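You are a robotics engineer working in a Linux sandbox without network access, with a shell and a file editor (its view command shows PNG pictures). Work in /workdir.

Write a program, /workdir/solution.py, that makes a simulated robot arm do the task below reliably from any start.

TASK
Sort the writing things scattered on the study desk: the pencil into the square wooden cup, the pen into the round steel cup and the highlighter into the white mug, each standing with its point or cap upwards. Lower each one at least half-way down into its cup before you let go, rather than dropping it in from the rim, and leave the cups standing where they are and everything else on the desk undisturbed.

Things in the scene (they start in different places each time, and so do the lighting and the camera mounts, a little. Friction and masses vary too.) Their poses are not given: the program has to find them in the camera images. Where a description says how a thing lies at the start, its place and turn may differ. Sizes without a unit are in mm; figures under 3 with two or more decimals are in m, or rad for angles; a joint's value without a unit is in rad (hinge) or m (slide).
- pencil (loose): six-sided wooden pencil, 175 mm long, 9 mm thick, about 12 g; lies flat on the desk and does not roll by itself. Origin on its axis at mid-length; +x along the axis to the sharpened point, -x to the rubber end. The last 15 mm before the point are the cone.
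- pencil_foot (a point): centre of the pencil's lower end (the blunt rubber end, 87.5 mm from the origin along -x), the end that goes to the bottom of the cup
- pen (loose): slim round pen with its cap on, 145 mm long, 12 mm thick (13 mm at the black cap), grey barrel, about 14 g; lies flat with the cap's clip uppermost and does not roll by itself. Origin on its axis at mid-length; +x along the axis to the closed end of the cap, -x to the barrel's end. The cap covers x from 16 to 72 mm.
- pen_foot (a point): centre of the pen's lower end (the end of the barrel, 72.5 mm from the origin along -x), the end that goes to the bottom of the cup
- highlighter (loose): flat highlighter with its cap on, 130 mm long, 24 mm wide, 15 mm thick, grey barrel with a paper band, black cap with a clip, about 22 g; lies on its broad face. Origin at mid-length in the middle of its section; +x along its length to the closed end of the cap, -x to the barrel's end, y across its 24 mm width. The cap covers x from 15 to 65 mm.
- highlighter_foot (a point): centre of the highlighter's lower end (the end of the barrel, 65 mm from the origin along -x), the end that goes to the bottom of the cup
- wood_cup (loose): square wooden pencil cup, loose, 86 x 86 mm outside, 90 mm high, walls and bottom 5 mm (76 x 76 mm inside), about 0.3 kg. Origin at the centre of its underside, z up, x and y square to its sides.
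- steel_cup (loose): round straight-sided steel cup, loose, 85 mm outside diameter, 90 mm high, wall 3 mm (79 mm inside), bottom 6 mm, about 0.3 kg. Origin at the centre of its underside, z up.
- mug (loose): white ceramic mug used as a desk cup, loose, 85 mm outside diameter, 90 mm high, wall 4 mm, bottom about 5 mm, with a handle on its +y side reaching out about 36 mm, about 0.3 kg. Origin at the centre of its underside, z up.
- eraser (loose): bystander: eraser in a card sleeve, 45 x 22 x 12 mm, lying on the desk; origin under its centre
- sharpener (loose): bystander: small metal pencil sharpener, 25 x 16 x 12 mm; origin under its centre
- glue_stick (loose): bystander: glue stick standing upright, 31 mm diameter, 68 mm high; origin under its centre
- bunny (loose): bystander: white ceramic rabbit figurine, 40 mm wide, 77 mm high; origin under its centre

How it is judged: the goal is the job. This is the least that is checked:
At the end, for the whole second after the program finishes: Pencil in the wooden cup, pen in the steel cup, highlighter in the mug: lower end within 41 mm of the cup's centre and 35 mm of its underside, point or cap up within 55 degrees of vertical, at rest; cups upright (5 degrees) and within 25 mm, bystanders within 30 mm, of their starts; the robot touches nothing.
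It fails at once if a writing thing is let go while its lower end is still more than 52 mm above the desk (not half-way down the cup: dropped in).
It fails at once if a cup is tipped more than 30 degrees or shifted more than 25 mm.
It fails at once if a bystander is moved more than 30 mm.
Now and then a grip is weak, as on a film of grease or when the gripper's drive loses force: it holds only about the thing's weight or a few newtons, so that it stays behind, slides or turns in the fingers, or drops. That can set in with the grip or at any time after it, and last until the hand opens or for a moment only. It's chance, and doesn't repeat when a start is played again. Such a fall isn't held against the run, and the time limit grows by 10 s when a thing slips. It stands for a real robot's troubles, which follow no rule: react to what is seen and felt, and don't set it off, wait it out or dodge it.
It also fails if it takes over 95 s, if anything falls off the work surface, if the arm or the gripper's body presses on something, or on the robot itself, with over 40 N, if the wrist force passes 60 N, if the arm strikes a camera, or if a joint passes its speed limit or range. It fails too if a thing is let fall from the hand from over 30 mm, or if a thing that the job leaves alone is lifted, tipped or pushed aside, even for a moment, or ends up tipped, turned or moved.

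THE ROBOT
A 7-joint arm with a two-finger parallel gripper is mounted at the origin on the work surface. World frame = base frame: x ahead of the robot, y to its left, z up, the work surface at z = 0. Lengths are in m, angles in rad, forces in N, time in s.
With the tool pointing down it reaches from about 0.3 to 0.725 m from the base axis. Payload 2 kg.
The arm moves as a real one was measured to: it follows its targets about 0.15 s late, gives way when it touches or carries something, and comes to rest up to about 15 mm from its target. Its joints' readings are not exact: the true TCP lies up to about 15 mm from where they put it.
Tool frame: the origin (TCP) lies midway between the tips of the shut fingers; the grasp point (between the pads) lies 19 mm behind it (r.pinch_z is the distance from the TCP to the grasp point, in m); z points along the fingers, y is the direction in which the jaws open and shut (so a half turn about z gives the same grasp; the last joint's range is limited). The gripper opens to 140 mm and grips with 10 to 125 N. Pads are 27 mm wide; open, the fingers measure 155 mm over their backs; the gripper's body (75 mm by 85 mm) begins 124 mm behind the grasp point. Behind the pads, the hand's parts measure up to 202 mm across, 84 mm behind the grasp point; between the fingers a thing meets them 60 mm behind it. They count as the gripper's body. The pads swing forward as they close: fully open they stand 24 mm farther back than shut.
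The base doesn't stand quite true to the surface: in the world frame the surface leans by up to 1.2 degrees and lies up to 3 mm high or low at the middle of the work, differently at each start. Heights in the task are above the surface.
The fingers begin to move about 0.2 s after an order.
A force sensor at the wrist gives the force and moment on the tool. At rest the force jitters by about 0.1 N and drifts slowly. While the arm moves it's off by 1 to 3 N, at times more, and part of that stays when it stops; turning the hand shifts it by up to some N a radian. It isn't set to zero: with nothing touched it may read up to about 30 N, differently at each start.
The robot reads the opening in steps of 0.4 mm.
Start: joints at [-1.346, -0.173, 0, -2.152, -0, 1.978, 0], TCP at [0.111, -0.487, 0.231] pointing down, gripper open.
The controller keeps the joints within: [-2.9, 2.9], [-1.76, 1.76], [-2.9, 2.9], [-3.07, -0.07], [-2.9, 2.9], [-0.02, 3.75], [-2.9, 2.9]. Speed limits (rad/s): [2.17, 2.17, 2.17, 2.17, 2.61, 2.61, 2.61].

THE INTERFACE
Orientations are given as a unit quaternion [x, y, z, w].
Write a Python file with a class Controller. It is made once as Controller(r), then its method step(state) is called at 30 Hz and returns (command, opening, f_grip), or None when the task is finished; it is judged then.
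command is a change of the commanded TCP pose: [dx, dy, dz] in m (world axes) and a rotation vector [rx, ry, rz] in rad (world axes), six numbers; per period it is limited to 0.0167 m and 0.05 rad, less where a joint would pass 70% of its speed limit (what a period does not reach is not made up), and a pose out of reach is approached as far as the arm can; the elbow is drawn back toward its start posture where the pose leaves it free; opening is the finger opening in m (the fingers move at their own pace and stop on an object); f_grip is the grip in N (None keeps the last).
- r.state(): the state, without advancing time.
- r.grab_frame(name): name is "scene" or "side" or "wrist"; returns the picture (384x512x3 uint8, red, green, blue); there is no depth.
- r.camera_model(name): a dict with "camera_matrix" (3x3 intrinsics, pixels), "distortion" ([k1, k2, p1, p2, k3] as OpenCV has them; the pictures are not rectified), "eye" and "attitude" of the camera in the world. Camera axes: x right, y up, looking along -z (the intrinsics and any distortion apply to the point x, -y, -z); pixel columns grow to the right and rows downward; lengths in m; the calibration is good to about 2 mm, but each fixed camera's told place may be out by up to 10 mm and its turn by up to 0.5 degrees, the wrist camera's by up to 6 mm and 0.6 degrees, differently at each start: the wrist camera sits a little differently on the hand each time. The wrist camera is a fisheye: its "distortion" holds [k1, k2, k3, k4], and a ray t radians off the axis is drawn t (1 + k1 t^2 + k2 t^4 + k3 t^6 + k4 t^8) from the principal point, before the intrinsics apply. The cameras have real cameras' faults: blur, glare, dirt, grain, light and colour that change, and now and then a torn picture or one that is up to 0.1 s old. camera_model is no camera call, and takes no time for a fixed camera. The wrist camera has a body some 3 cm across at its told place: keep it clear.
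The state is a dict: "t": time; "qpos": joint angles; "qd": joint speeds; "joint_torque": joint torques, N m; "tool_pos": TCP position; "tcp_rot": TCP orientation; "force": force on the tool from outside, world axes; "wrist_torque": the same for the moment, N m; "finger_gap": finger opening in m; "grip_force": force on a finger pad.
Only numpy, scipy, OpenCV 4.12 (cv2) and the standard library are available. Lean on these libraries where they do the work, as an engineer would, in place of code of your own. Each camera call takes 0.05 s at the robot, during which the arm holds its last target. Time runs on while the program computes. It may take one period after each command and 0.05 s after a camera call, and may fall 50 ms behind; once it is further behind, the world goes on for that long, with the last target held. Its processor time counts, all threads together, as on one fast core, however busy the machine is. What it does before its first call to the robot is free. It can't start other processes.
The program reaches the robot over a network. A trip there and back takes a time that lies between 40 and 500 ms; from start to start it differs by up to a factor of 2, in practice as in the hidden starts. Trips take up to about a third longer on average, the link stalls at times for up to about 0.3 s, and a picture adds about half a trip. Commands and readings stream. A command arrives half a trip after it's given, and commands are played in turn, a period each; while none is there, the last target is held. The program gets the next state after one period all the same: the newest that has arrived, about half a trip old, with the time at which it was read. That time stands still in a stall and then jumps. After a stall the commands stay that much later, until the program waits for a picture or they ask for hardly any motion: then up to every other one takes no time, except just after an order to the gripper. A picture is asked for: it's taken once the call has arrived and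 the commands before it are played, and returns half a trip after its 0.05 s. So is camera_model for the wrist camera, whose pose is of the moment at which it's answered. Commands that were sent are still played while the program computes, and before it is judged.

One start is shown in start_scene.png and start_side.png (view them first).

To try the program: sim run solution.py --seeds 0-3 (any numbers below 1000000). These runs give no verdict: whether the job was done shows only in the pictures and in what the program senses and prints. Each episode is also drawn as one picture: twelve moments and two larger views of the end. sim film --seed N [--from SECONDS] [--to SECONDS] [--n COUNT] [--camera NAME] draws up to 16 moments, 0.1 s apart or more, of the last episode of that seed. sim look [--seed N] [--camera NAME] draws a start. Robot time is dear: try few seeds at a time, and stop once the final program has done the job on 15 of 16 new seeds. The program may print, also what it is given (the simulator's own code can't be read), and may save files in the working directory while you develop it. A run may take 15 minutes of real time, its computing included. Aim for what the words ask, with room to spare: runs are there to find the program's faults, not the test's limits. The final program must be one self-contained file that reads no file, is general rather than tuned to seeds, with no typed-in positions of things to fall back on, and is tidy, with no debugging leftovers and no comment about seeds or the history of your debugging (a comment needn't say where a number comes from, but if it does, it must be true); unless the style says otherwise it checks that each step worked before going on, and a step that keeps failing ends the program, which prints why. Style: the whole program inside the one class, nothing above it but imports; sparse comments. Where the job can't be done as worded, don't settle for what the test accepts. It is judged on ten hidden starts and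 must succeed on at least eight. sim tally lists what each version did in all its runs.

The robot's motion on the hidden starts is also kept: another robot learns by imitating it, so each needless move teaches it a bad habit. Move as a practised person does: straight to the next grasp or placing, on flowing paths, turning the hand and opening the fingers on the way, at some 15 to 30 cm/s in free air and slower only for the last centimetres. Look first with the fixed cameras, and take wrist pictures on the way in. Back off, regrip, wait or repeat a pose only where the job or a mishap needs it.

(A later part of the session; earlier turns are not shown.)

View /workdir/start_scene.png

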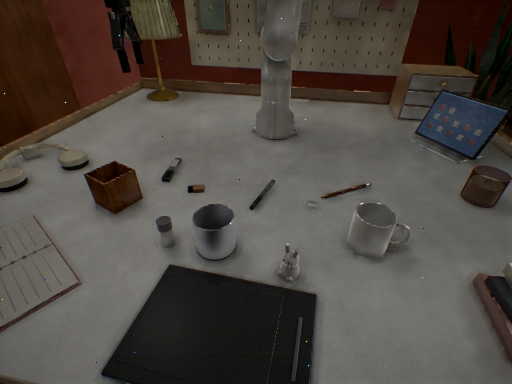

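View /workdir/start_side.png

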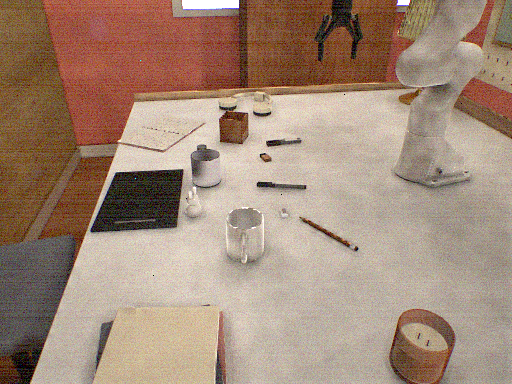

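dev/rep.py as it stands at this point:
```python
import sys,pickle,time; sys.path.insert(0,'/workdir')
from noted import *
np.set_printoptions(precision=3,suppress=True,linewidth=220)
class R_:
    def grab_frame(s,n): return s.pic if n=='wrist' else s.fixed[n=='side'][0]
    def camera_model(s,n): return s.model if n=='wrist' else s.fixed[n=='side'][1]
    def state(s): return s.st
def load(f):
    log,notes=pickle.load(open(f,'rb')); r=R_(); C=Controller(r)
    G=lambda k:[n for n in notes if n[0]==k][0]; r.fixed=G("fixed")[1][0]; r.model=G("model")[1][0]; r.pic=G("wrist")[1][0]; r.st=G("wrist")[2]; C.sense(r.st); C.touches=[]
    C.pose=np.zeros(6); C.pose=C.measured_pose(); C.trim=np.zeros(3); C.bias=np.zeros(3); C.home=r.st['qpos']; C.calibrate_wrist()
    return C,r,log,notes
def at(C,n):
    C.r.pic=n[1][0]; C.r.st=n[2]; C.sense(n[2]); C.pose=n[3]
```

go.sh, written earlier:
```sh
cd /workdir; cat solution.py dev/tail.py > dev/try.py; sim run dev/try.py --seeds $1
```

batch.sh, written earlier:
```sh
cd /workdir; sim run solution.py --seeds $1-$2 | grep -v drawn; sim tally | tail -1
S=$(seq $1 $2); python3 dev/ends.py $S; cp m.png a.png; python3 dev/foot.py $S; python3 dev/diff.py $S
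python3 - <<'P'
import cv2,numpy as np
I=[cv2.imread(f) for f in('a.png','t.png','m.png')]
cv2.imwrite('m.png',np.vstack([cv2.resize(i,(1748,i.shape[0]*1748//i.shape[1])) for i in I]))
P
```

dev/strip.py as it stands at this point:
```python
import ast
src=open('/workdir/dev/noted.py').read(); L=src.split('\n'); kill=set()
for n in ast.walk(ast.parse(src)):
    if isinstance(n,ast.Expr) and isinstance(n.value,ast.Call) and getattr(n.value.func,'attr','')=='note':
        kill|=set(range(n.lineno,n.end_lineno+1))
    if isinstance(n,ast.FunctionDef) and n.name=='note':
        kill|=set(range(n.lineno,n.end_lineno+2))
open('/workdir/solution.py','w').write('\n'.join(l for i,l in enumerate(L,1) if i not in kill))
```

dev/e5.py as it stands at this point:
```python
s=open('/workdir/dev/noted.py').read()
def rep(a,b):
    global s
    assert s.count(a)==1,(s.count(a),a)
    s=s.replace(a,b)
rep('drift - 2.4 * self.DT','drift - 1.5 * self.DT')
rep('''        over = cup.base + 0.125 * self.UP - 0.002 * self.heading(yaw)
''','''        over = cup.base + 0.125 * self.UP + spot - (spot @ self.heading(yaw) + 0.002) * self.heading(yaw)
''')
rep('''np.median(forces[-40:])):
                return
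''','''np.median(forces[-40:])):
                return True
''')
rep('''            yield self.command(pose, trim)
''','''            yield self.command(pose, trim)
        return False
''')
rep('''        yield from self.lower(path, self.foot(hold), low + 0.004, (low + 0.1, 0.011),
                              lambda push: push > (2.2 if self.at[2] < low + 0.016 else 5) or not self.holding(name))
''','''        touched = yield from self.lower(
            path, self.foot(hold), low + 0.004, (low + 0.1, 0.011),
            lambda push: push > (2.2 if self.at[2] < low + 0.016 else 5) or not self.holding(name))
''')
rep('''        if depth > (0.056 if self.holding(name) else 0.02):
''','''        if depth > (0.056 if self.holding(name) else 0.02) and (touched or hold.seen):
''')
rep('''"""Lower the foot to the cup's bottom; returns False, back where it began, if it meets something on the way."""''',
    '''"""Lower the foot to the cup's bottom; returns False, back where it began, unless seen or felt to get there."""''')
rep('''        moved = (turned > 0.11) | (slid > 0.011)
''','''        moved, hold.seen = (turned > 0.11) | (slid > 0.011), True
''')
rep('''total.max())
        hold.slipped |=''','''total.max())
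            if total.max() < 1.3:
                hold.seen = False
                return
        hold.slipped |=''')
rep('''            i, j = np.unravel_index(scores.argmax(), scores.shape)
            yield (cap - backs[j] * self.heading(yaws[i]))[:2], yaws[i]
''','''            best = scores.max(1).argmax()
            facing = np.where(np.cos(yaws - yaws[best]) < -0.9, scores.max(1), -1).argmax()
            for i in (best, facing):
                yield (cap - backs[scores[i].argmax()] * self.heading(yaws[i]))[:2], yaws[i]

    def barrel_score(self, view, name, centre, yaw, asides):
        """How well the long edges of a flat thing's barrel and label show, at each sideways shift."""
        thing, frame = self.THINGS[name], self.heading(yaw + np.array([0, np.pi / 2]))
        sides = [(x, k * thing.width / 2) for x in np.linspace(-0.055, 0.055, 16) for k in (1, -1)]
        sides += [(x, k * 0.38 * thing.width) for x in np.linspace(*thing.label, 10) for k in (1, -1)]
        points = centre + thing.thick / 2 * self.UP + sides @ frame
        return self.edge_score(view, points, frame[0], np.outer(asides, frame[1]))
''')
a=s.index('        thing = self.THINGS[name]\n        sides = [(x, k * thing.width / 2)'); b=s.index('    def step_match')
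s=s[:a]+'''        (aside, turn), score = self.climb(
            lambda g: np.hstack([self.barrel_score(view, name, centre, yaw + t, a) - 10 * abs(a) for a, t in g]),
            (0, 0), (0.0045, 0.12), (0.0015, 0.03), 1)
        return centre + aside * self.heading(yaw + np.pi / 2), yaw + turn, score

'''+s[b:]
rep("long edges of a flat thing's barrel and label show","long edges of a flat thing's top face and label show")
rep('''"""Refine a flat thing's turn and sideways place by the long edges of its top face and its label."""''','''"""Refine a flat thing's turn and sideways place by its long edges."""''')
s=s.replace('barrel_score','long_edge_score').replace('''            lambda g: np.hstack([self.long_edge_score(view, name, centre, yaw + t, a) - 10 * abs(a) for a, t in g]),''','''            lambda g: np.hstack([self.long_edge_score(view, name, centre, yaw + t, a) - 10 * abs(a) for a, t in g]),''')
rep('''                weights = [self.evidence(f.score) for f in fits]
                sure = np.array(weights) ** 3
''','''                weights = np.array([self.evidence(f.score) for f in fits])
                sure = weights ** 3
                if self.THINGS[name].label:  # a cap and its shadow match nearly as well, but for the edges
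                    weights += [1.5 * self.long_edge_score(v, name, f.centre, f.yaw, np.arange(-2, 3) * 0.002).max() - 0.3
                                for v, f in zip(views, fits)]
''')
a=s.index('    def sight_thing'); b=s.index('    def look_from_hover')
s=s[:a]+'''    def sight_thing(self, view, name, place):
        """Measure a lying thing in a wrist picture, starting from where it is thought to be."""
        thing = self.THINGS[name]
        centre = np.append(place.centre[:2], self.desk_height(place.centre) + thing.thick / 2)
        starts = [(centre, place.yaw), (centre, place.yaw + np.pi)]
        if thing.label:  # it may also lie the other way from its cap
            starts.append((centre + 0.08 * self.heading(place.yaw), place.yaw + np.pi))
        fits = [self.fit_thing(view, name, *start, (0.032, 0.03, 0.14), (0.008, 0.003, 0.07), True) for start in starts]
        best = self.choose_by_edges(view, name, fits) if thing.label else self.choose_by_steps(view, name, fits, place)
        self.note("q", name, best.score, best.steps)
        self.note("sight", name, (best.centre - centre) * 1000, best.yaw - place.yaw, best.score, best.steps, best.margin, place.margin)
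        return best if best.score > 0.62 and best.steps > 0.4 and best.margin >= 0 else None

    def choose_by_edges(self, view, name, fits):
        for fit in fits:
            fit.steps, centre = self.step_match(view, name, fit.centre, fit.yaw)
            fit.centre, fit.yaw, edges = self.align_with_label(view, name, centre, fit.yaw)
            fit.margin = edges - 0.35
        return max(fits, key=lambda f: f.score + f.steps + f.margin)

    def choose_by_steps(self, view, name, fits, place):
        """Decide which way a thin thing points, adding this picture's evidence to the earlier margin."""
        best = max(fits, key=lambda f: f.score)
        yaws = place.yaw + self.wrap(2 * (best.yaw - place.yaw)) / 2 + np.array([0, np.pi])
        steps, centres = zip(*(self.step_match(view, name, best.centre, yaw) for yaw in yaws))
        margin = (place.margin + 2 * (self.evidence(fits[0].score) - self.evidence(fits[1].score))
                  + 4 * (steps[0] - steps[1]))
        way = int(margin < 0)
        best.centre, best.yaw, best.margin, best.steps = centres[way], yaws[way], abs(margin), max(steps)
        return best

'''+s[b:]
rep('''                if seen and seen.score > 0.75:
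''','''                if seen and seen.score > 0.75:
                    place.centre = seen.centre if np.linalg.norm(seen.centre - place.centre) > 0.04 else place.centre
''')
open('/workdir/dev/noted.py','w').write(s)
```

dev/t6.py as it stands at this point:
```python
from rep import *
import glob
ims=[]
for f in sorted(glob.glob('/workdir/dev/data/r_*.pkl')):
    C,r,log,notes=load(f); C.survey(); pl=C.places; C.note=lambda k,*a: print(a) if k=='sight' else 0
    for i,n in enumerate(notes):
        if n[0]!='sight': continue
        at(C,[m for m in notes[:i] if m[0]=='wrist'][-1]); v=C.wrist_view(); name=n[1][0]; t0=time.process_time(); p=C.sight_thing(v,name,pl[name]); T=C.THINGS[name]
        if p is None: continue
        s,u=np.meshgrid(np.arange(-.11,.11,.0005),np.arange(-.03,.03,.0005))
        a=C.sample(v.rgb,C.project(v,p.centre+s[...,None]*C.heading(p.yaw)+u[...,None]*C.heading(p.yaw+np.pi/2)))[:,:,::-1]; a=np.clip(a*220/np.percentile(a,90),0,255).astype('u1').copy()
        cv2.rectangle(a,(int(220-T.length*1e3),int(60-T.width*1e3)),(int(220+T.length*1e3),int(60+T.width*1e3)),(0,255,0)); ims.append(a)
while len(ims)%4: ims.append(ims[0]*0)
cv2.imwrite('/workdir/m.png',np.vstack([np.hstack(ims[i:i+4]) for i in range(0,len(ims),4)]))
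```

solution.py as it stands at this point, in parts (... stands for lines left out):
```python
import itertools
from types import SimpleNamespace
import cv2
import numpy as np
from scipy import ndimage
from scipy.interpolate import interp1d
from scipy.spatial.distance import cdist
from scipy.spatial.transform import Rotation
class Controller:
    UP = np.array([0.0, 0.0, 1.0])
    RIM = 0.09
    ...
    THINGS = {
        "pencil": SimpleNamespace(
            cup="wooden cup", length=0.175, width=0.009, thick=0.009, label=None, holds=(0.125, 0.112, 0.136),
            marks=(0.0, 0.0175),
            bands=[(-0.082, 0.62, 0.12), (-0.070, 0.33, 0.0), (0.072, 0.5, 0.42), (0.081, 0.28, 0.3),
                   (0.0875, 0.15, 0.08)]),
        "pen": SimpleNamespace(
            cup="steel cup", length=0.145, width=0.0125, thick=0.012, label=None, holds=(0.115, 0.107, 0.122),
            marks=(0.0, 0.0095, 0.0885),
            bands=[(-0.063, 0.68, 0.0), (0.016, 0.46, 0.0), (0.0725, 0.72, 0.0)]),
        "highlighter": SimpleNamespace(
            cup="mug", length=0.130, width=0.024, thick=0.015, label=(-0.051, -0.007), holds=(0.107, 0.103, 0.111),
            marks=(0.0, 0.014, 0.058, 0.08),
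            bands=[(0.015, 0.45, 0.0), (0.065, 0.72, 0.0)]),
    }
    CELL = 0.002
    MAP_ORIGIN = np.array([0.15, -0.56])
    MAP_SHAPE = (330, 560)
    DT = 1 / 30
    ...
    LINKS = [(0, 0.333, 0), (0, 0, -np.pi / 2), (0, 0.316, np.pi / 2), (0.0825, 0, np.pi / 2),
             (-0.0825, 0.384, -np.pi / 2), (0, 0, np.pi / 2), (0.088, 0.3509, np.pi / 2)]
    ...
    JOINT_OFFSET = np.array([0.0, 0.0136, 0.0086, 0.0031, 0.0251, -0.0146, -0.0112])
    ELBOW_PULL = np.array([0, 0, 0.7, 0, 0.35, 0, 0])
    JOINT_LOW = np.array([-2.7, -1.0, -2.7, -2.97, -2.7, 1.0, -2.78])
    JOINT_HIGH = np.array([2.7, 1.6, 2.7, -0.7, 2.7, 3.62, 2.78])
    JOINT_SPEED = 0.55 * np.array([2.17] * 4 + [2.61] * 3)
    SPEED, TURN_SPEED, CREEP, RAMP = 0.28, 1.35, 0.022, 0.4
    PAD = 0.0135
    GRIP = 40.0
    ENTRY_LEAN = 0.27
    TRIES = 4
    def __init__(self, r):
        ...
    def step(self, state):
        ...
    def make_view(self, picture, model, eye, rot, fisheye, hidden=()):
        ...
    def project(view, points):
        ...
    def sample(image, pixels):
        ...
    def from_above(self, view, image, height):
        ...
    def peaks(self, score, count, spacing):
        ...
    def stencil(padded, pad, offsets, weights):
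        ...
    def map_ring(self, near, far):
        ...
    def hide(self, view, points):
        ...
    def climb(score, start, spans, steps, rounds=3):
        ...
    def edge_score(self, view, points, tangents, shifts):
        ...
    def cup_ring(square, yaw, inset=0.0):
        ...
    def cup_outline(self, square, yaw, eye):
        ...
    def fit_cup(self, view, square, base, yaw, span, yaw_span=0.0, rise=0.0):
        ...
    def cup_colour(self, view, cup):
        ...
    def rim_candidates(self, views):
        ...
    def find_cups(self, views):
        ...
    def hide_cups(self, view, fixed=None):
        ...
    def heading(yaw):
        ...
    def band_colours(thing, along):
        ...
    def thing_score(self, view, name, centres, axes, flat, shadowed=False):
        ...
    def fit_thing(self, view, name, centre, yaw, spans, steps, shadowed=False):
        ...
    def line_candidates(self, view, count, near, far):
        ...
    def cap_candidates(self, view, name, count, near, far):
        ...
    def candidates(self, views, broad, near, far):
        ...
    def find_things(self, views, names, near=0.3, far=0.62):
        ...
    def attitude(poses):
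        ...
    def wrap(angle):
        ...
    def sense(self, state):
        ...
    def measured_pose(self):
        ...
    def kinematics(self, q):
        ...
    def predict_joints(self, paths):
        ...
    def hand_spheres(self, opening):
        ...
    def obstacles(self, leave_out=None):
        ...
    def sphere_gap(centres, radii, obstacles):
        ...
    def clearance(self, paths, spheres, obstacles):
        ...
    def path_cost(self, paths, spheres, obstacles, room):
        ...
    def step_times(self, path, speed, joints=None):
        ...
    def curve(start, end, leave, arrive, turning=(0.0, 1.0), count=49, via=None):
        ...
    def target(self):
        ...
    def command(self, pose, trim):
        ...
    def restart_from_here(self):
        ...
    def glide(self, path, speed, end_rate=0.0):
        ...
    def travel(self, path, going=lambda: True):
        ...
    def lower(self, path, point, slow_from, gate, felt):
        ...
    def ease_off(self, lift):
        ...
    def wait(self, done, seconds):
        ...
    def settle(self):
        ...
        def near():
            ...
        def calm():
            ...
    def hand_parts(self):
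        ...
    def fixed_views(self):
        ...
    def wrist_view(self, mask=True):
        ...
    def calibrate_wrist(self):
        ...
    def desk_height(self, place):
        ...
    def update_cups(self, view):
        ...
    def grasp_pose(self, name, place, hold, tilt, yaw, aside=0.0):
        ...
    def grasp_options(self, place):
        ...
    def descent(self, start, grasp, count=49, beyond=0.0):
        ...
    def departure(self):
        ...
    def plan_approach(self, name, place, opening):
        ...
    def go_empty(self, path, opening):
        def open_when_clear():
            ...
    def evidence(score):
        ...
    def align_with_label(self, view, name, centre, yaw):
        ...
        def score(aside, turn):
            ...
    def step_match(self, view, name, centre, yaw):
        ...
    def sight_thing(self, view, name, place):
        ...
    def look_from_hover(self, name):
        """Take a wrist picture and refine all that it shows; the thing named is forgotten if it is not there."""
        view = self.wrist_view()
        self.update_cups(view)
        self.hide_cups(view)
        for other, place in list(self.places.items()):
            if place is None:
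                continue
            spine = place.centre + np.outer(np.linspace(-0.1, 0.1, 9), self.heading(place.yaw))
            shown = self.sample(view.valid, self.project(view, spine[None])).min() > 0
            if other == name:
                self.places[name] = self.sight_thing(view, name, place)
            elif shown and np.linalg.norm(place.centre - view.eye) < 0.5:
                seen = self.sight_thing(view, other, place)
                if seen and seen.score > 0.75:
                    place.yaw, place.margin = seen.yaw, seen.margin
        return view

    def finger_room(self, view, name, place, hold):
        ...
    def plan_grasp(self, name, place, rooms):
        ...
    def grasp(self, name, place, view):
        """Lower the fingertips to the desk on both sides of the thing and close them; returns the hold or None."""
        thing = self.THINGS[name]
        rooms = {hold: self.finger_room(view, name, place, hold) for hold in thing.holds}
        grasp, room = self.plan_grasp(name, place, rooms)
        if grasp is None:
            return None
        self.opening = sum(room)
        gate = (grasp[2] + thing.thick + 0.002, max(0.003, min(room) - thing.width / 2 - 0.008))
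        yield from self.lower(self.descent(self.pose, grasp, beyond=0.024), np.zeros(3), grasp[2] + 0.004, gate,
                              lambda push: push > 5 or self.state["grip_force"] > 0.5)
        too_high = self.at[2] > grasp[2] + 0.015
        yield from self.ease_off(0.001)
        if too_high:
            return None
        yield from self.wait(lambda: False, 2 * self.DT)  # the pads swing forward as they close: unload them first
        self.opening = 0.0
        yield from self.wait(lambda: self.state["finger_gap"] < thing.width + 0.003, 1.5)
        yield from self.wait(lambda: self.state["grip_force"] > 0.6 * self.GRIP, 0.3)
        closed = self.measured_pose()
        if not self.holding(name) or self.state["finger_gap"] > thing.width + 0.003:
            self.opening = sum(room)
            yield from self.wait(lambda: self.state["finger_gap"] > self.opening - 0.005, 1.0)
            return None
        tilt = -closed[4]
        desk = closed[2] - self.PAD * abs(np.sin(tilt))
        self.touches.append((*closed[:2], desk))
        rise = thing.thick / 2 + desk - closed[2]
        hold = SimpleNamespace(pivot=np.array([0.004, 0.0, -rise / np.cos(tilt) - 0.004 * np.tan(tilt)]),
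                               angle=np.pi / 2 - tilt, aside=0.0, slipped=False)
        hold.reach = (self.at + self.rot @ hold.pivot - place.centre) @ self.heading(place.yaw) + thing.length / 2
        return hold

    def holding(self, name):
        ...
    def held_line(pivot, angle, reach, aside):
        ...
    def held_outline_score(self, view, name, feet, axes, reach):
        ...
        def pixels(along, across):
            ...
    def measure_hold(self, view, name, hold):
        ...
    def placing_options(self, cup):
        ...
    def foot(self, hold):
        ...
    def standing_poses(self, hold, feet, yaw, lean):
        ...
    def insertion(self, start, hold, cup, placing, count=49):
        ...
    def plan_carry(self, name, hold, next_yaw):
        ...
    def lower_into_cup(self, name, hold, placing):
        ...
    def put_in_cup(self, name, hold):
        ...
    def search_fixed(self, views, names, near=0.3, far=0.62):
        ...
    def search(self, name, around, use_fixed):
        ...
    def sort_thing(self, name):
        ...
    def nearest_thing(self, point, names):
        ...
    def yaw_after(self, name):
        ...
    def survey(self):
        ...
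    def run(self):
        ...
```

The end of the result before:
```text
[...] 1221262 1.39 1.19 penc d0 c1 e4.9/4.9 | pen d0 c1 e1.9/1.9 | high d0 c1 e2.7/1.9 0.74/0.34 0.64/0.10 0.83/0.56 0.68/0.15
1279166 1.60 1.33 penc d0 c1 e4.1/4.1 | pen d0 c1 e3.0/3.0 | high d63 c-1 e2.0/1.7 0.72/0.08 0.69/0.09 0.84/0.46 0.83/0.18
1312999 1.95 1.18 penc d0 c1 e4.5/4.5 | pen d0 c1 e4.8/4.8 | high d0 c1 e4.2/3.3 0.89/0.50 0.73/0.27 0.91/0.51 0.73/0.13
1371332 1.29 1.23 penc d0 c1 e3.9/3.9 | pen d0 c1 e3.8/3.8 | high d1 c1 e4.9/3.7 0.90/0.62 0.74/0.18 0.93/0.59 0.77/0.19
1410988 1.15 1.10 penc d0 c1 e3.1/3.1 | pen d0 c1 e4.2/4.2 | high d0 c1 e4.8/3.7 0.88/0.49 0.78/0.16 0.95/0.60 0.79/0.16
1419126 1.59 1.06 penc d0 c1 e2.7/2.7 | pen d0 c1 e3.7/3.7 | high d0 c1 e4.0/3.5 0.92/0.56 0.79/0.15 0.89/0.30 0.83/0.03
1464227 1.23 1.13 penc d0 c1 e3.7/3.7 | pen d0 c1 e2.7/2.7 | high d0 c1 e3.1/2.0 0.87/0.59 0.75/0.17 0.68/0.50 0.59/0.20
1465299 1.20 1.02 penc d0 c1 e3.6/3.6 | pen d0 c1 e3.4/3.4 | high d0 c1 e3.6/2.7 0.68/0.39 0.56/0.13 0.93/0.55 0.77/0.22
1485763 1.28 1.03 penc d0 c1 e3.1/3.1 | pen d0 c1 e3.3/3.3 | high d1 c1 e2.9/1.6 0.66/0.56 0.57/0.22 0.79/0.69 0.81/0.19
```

```bash
cd /workdir/dev; cat > e6.py <<'EOF'
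s=open('/workdir/dev/noted.py').read()
def rep(a,b):
    global s
    assert s.count(a)==1,(s.count(a),a)
    s=s.replace(a,b)
rep('''                    place.centre = seen.centre if np.linalg.norm(seen.centre - place.centre) > 0.04 else place.centre
''','')
rep('elif shown and np.linalg.norm(place.centre - view.eye) < 0.5:','elif shown and np.linalg.norm(place.centre - view.eye) < 0.5 and not self.THINGS[other].label:')
rep('''                    weights += [1.5 * self.long_edge_score(v, name, f.centre, f.yaw, np.arange(-2, 3) * 0.002).max() - 0.3
                                for v, f in zip(views, fits)]
''','''                    edges = [self.long_edge_score(v, name, f.centre, f.yaw, np.arange(-2, 3) * 0.002)
                             for v, f in zip(views, fits)]
                    weights += 1.5 * np.max(edges, 1) - 0.3
''')
rep('''"""Lower the foot to the cup's bottom; returns False, back where it began, unless seen or felt to get there."""''',
    '''"""Lower the foot to the cup's bottom; returns False, back where it began, if it is not known to get there."""''')
open('/workdir/dev/noted.py','w').write(s)
EOF
python3 e6.py; cat > t13.py <<'EOF'
from rep import *
import glob,v14
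for f in sorted(glob.glob('/workdir/dev/data/r_*.pkl')):
    C,r,log,notes=load(f); O=v14.Controller(r); O.survey(); O.touches=[]; C.survey(); pl=O.places; done=set(); o=[]
    for i,n in enumerate(notes):
        if n[0]=='approach' and n[1][0] not in done:
            name=n[1][0]; done.add(name); w=[m for m in notes[i:] if m[0]=='wrist'][0]; at(C,w); v=C.wrist_view(); C.hide_cups(v)
            t0=time.process_time(); p=C.sight_thing(v,name,pl[name]); t0=time.process_time()-t0; q=O.sight_thing(v,name,pl[name])
            o.append('%s %.2f %.2f m%.2f d%.1f a%.2f t%.2f'%(name[:4],p.score,p.steps,p.margin,np.linalg.norm(p.centre-q.centre)*1e3,C.wrap(p.yaw-q.yaw),t0))
    print(f[-11:-4],' | '.join(sorted(o)))
EOF
python3 t13.py; cd ..; python3 dev/strip.py; awk 'length>120{print FNR": "$0}' solution.py
```

```text
1087794 high 0.85 0.82 m0.47 d0.0 a0.00 t0.70 | pen 0.93 0.88 m4.60 d0.0 a0.00 t0.40 | penc 0.80 0.89 m2.50 d0.0 a0.00 t0.47
1106848 high 0.89 0.90 m0.50 d0.0 a0.00 t0.67 | pen 0.90 0.83 m2.89 d0.0 a0.00 t0.42 | penc 0.87 0.79 m1.66 d0.0 a0.00 t0.46
1179024 high 0.86 0.81 m0.49 d0.0 a0.00 t0.67 | pen 0.90 0.96 m2.80 d0.0 a0.00 t0.44 | penc 0.89 0.94 m3.31 d0.0 a0.00 t0.48
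1183841 high 0.86 0.82 m0.46 d0.0 a0.00 t0.74 | pen 0.88 0.74 m2.69 d0.0 a0.00 t0.41 | penc 0.92 0.92 m2.89 d0.0 a0.00 t0.44
1184203 high 0.89 0.86 m0.29 d0.0 a0.00 t0.80 | pen 0.90 0.81 m3.96 d0.0 a0.00 t0.43 | penc 0.95 0.92 m3.32 d0.0 a0.00 t0.44
1209020 high 0.85 0.81 m0.46 d0.0 a0.00 t0.71 | pen 0.94 0.94 m4.39 d0.0 a0.00 t0.45 | penc 0.93 0.80 m1.89 d0.0 a0.00 t0.42
1221262 high 0.83 0.82 m0.38 d0.0 a0.00 t0.67 | pen 0.78 0.79 m0.24 d0.0 a0.00 t0.40 | penc 0.79 0.70 m1.54 d0.0 a0.00 t0.42
1279166 high 0.84 0.85 m0.54 d78.5 a-3.14 t0.69 | pen 0.85 0.87 m1.86 d0.0 a0.00 t0.44 | penc 0.92 0.85 m2.70 d0.0 a0.00 t0.51
1312999 high 0.84 0.77 m0.47 d0.0 a0.00 t0.81 | pen 0.90 0.74 m4.52 d0.0 a0.00 t0.45 | penc 0.87 0.54 m1.20 d0.0 a0.00 t0.60
1371332 high 0.84 0.73 m0.44 d0.0 a0.00 t0.82 | pen 0.88 0.78 m3.73 d0.0 a0.00 t0.38 | penc 0.92 0.80 m0.89 d0.0 a0.00 t0.49
1410988 high 0.84 0.89 m0.43 d0.0 a0.00 t0.71 | pen 0.90 0.92 m3.52 d0.0 a0.00 t0.40 | penc 0.75 0.87 m2.25 d0.0 a0.00 t0.74
1419126 high 0.82 0.87 m0.44 d0.0 a0.00 t0.79 | pen 0.82 0.90 m2.45 d0.0 a0.00 t0.64 | penc 0.84 0.72 m1.26 d0.0 a0.00 t0.55
1464227 high 0.88 0.91 m0.48 d0.0 a0.00 t0.70 | pen 0.90 0.94 m2.92 d0.0 a0.00 t0.37 | penc 0.90 0.84 m3.19 d0.0 a0.00 t0.43
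1465299 high 0.83 0.94 m0.42 d0.0 a0.00 t0.69 | pen 0.89 0.84 m2.44 d0.0 a0.00 t0.44 | penc 0.86 0.70 m1.44 d0.0 a0.00 t0.44
1485763 high 0.88 0.94 m0.48 d0.0 a0.00 t0.76 | pen 0.95 0.92 m3.65 d0.0 a0.00 t0.40 | penc 0.88 0.86 m3.01 d0.0 a0.00 t0.50
```

```bash
cd /workdir; sed -i 's/aside=0.0, slipped=False)/aside=0.0, slipped=False, seen=False)/' dev/noted.py; python3 dev/strip.py; bash dev/batch.sh 300 303
```

View /workdir/m.png

```text
seed 300: ran (41.08 s, 1.46 s of it while the program computed)
  peaks (forces smoothed over 0.04 s; joint_speed as a share of its limit): {'wrist_N': 12.41, 'joint_speed': 0.58}
seed 301: ran (41.68 s, 1.82 s of it while the program computed)
  peaks (forces smoothed over 0.04 s; joint_speed as a share of its limit): {'wrist_N': 45.15, 'joint_speed': 0.69}
seed 302: ran (39.89 s, 1.51 s of it while the program computed)
  peaks (forces smoothed over 0.04 s; joint_speed as a share of its limit): {'wrist_N': 11.7, 'joint_speed': 0.59}
seed 303: ran (44.16 s, 1.62 s of it while the program computed)
  peaks (forces smoothed over 0.04 s; joint_speed as a share of its limit): {'wrist_N': 10.11, 'joint_speed': 0.59}
4 run
version 16, solution.py as it stands: 4 runs, on seeds 300-303; peak wrist force 45 N, highest fall 4 mm, largest shift of a thing to be left alone 0 mm
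```

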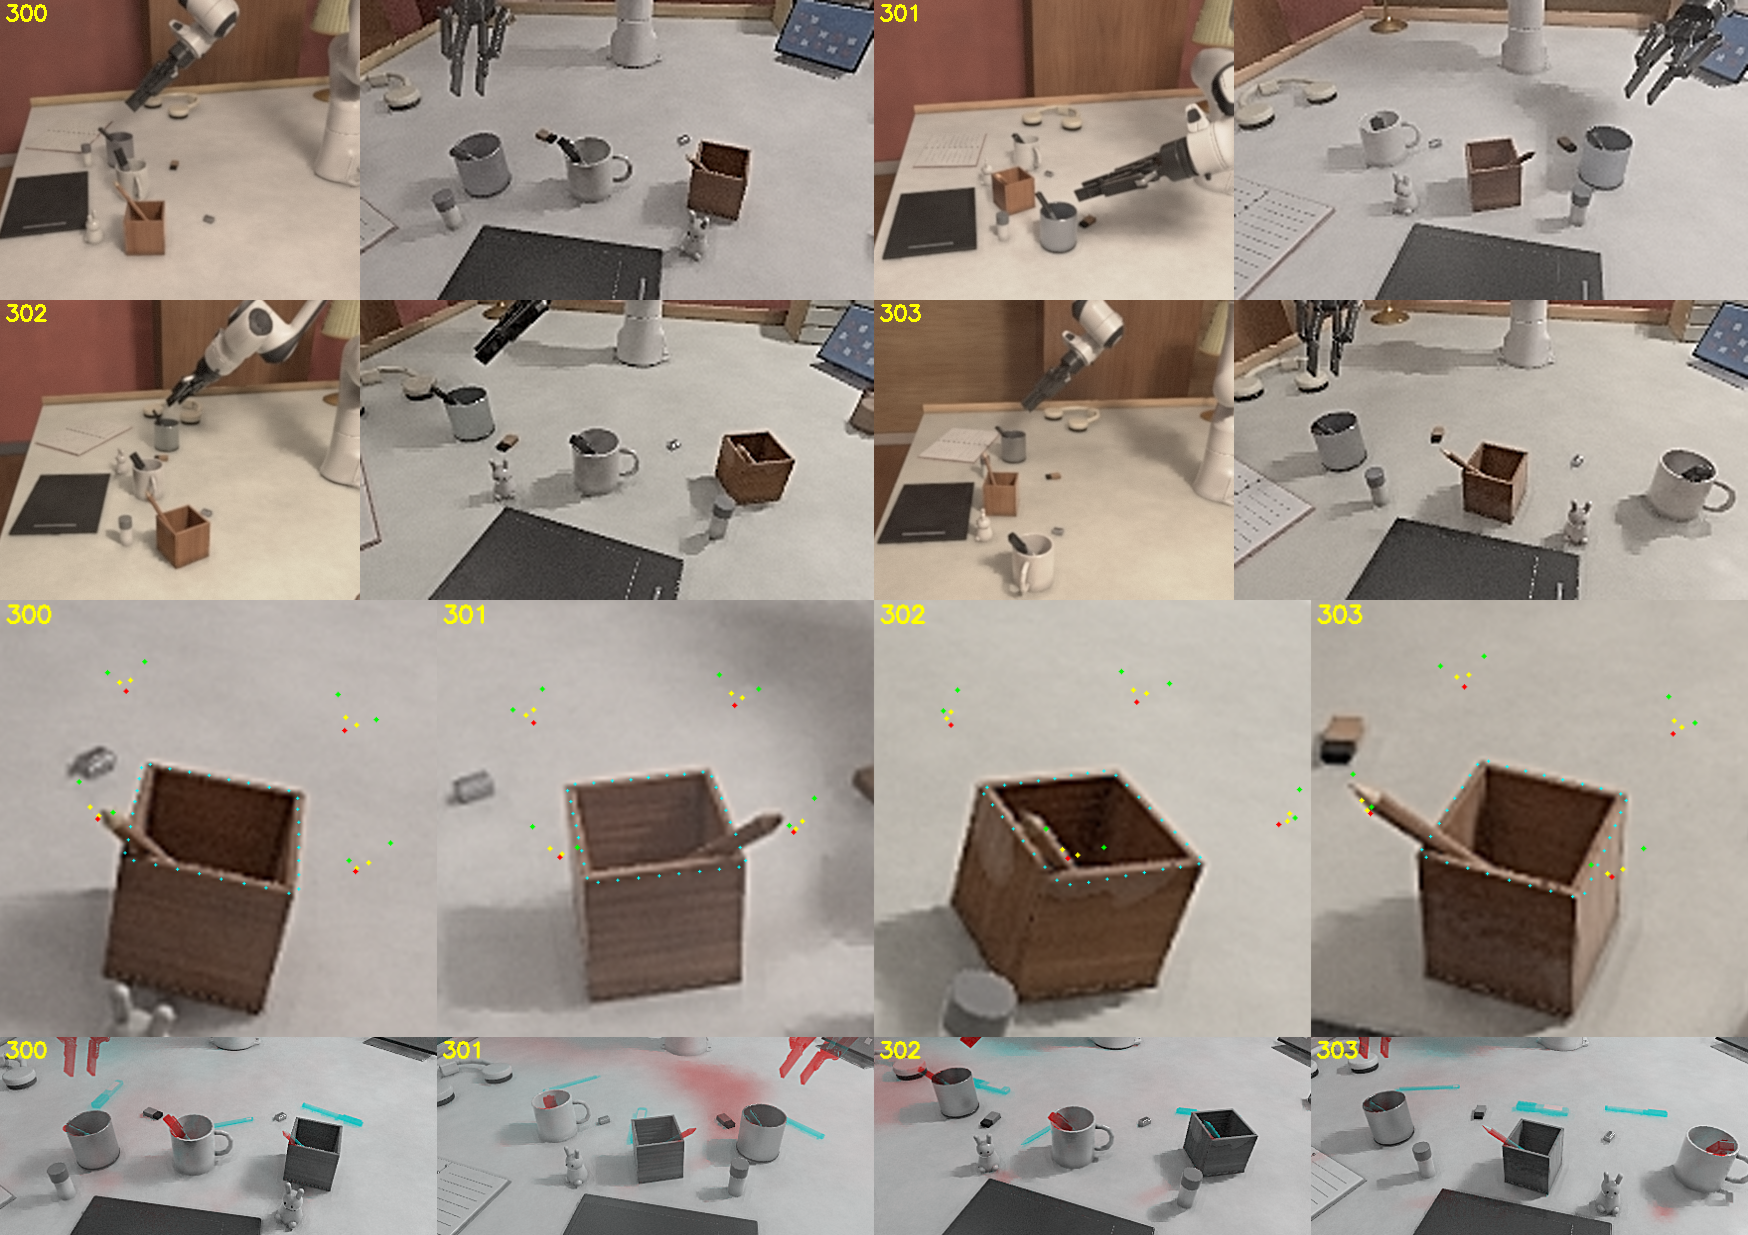

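```bash
cd /workdir; cp pics/film_*_301.png dev/orig301.png; sed -i 's/TOP=False/TOP=True/' dev/tail.py; bash dev/go.sh 300-301; cat dev/top.py
```

View /workdir/dev/orig301.png

```text
seed 300: ran (44.65 s, 1.37 s of it while the program computed)
  peaks (forces smoothed over 0.04 s; joint_speed as a share of its limit): {'wrist_N': 13.12, 'joint_speed': 0.58}
  printed:
    1.3 approach ['highlighter', ([ 0.487, -0.312, 0.114, -0.144, -0.42 , 0.  ]), 1.981]
    4.0 sight ['highlighter', ([1.876, 5.791, 0.  ]), 0.018, 0.877, 0.941, 0.495, 3.553]
    4.0 grasp [[0.107, 0.42, -0.126], [0.029, 0.019], 0.48]
    7.1 touch [([ 0.072, -0.511, -4.815, -13.924, -14.557, -8.323])]
    7.7 closed [21.712, 40.578, ([ 2.919,  4.081, -2.943, -9.484, -10.689,  3.378])]
    7.7 carry [([ 0.6 , -0.005, 0.24 , -0.811, 0.87 , 0.  ]), [0.18, None], 3.858]
    10.7 cup ['mug', ([ 2.25, 12. , 0. ]), 0.458, 0.0]
    10.7 held ['highlighter', ([0.  , 0.005, 0.  ]), 4.351]
    10.7 held4 [([0.  , 0.005, 0.  ]), 4.351]
    12.7 bottom [([ 5.487, -2.35 , 8.575]), ([ 1.522, -0.94 , -1.211]), 0.021]
    13.1 approach ['pencil', ([ 0.527, -0.07 , 0.114, -1.134, -0.42 , 0.  ]), 5.737]
    15.5 sight ['pencil', ([ 4.941, 13.339, 0.  ]), -0.009, 0.916, 0.865, 2.602, 0.526]
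    15.5 grasp [[0.112, 0.04, -1.143], [0.011, 0.022], 8.546]
    18.5 touch [([ 1.245, -0.106, -0.347, 15.272, -16.114, -16.044])]
    19.3 closed [6.992, 26.605, ([ 3.048, -0.134,  0.204, 16.598, -11.828, -11.659])]
    19.3 carry [([ 0.594, 0.219, 0.243, -0.532, 1.249, 0.  ]), [0.26, None], 5.631]
    22.2 cup ['wooden cup', ([-0.75, 12. , 0. ]), 0.541, 0.0]
    22.2 held ['pencil', ([ 0.  , 0.  , -0.003]), 3.098]
    22.2 held4 [([ 0.  , 0.  , -0.003]), 3.098]
    24.9 bottom [([3.496, 0.474, 3.598]), ([ 2.424, 0.924, -2.818]), 0.006]
    25.4 approach ['pen', ([ 0.46 , 0.364, 0.114, 1.135, -0.42 , 0.  ]), 3.12]
    29.3 sight ['pen', ([-5.462, 2.546, 0.  ]), -0.026, 0.941, 0.945, 3.577, 1.241]
    29.3 grasp [[0.115, 0.42, 1.108], [0.023, 0.023], 0.479]
    31.4 touch [([-1.692, -1.648, -1.458, 21.208, -8.061, 23.287])]
    32.0 closed [8.464, 40.194, ([ 1.434, 0.847, 0.341, 18.517, -1.87 , 18.658])]
    32.0 carry [([ 0.611, -0.223, 0.243, 0.185, 0.879, 0.  ]), [0.18, None], 4.427]
    35.3 cup ['steel cup', ([6.75, 9. , 0. ]), 0.705, 0.0]
    35.3 held ['pen', ([ 0.  , -0.003, -0.003]), 3.147]
    35.3 held4 [([ 0.  , -0.003, -0.003]), 3.147]
    37.7 bottom [([8.197, 3.077, 6.789]), ([-1.098, -0.287, 1.658]), 0.008]
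    done at 39.5
    key 1168901
seed 301: ran (45.35 s, 1.92 s of it while the program computed)
  peaks (forces smoothed over 0.04 s; joint_speed as a share of its limit): {'wrist_N': 48.21, 'joint_speed': 0.69}
  printed:
    1.4 approach ['pencil', ([ 0.3 , -0.271, 0.11 , 2.155, -0.17 , 0.  ]), 7.297]
    5.4 sight ['pencil', ([-0.119, 7.901, 0.  ]), 0.053, 0.899, 0.903, 3.226, 0.377]
    5.4 grasp [[0.112, 0.17, 2.137], [0.022, 0.022], 5.36]
    7.3 touch [([ 0.282, 0.806, -1.528, 13.714, 28.292, 8.169])]
    8.0 closed [5.888, 41.482, ([-1.087, -4.45 , 0.195, 0.573, 21.72 , 9.341])]
    8.0 carry [([0.611, 0.013, 0.24 , 0.741, 1.153, 0.  ]), [0.18, None], 4.564]
    11.0 cup ['wooden cup', ([-9.75, -9.75, 0. ]), 0.515, 0.0]
    11.0 cup ['steel cup', ([-4.5 , -9.75, 0. ]), 0.68, 0.0]
    11.0 held ['pencil', ([0., 0., 0.]), 2.827]
    11.0 held4 [([0., 0., 0.]), 2.827]
    13.6 bottom [([ 3.166, 0.16 , -0.195]), ([-1.649, 0.575, 2.579]), 0.006]
    14.1 approach ['highlighter', ([ 0.537, -0.036, 0.109, 0.17 , -0.04 , 0.  ]), 4.616]
    16.7 cup ['steel cup', ([0., 3., 0.]), 0.671, 0.0]
    16.7 cup ['mug', ([-4.5 , -5.25, 0. ]), 0.484, 0.0]
    16.7 sight ['highlighter', ([ 2.725, -1.912, 0.  ]), -0.065, 0.852, 0.862, 0.482, 1.694]
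    16.7 grasp [[0.103, 0.04, 0.105], [0.029, 0.019], 2.347]
    19.4 touch [([ 0.134, -0.845, -6.387, 16.901, -18.281,  8.389])]
    19.9 closed [22.08, 32.966, ([ 1.588,  1.257, -4.661, 19.628, -15.248,  4.569])]
    19.9 carry [([ 0.539, -0.235, 0.233, 0.652, 1.246, 0.  ]), [0.34, None], 5.608]
    23.4 cup ['mug', ([4.5 , 2.25, 0. ]), 0.372, 0.0]
    23.4 held ['highlighter', ([0.  , 0.003, 0.003]), 4.038]
    23.4 held4 [([0.  , 0.003, 0.003]), 4.038]
    26.2 bottom [([ 7.147, -1.134, 4.962]), ([-3.503, 1.771, 3.119]), 0.022]
    26.8 approach ['pen', ([ 0.369, 0.231, 0.112, -2.26 , -0.3 , 0.  ]), 11.213]
    31.6 cup ['steel cup', ([-1.5, 13.5, 0. ]), 0.819, 0.0]
    31.6 sight ['pen', ([-1.435, 7.664, 0.  ]), -0.009, 0.899, 0.825, 1.94, 0.647]
    31.6 grasp [[0.115, 0.3, -2.269], [0.023, 0.023], 2.799]
    33.5 touch [([ -4.859,  1.824,  2.997, 13.418, 27.883, -11.236])]
    34.3 closed [8.096, 40.761, ([-8.972, 8.863, 5.921, 15.595, 28.99 , -3.479])]
    34.3 carry [([ 0.521, 0.231, 0.239, -0.65 , 1.03 , 0.  ]), [0.18, None], 4.378]
    37.2 cup ['steel cup', ([-1.5 , -2.25, 0. ]), 0.6, 0.0]
    37.2 held ['pen', ([0., 0., 0.]), 2.623]
    37.2 held4 [([0., 0., 0.]), 2.623]
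    39.7 bottom [([3.885, 1.626, 2.143]), ([ 2.125, 0.412, -2.981]), 0.008]
    done at 41.0
    key 1218758
seed 300 drawn, picture: /workdir/pics/film_67_300.png
seed 301 drawn, picture: /workdir/pics/film_67_301.png
2 run
from rep import *
ims=[]
for k in sys.argv[1:]:
    C,r,log,notes=load(f'/workdir/dev/data/r_{k}.pkl'); n=[n for n in notes if n[0]=='top']
    if not n: continue
    n=n[0]; at(C,n); v=C.wrist_view(); u=C.project(v,n[4]+.05*C.UP)
    im=cv2.resize(cv2.getRectSubPix(v.rgb,(160,160),tuple(map(float,u))),None,fx=3,fy=3,interpolation=cv2.INTER_CUBIC)[:,:,::-1]
    im=(np.clip(im/np.percentile(im,80),0,1)**.6*255).astype('u1').copy(); cv2.putText(im,k,(5,15),0,.5,(255,0,0)); ims.append(im)
while len(ims)%4: ims.append(ims[0]*0)
cv2.imwrite('/workdir/t.png',np.vstack([np.hstack(ims[i:i+4]) for i in range(0,len(ims),4)]))
```

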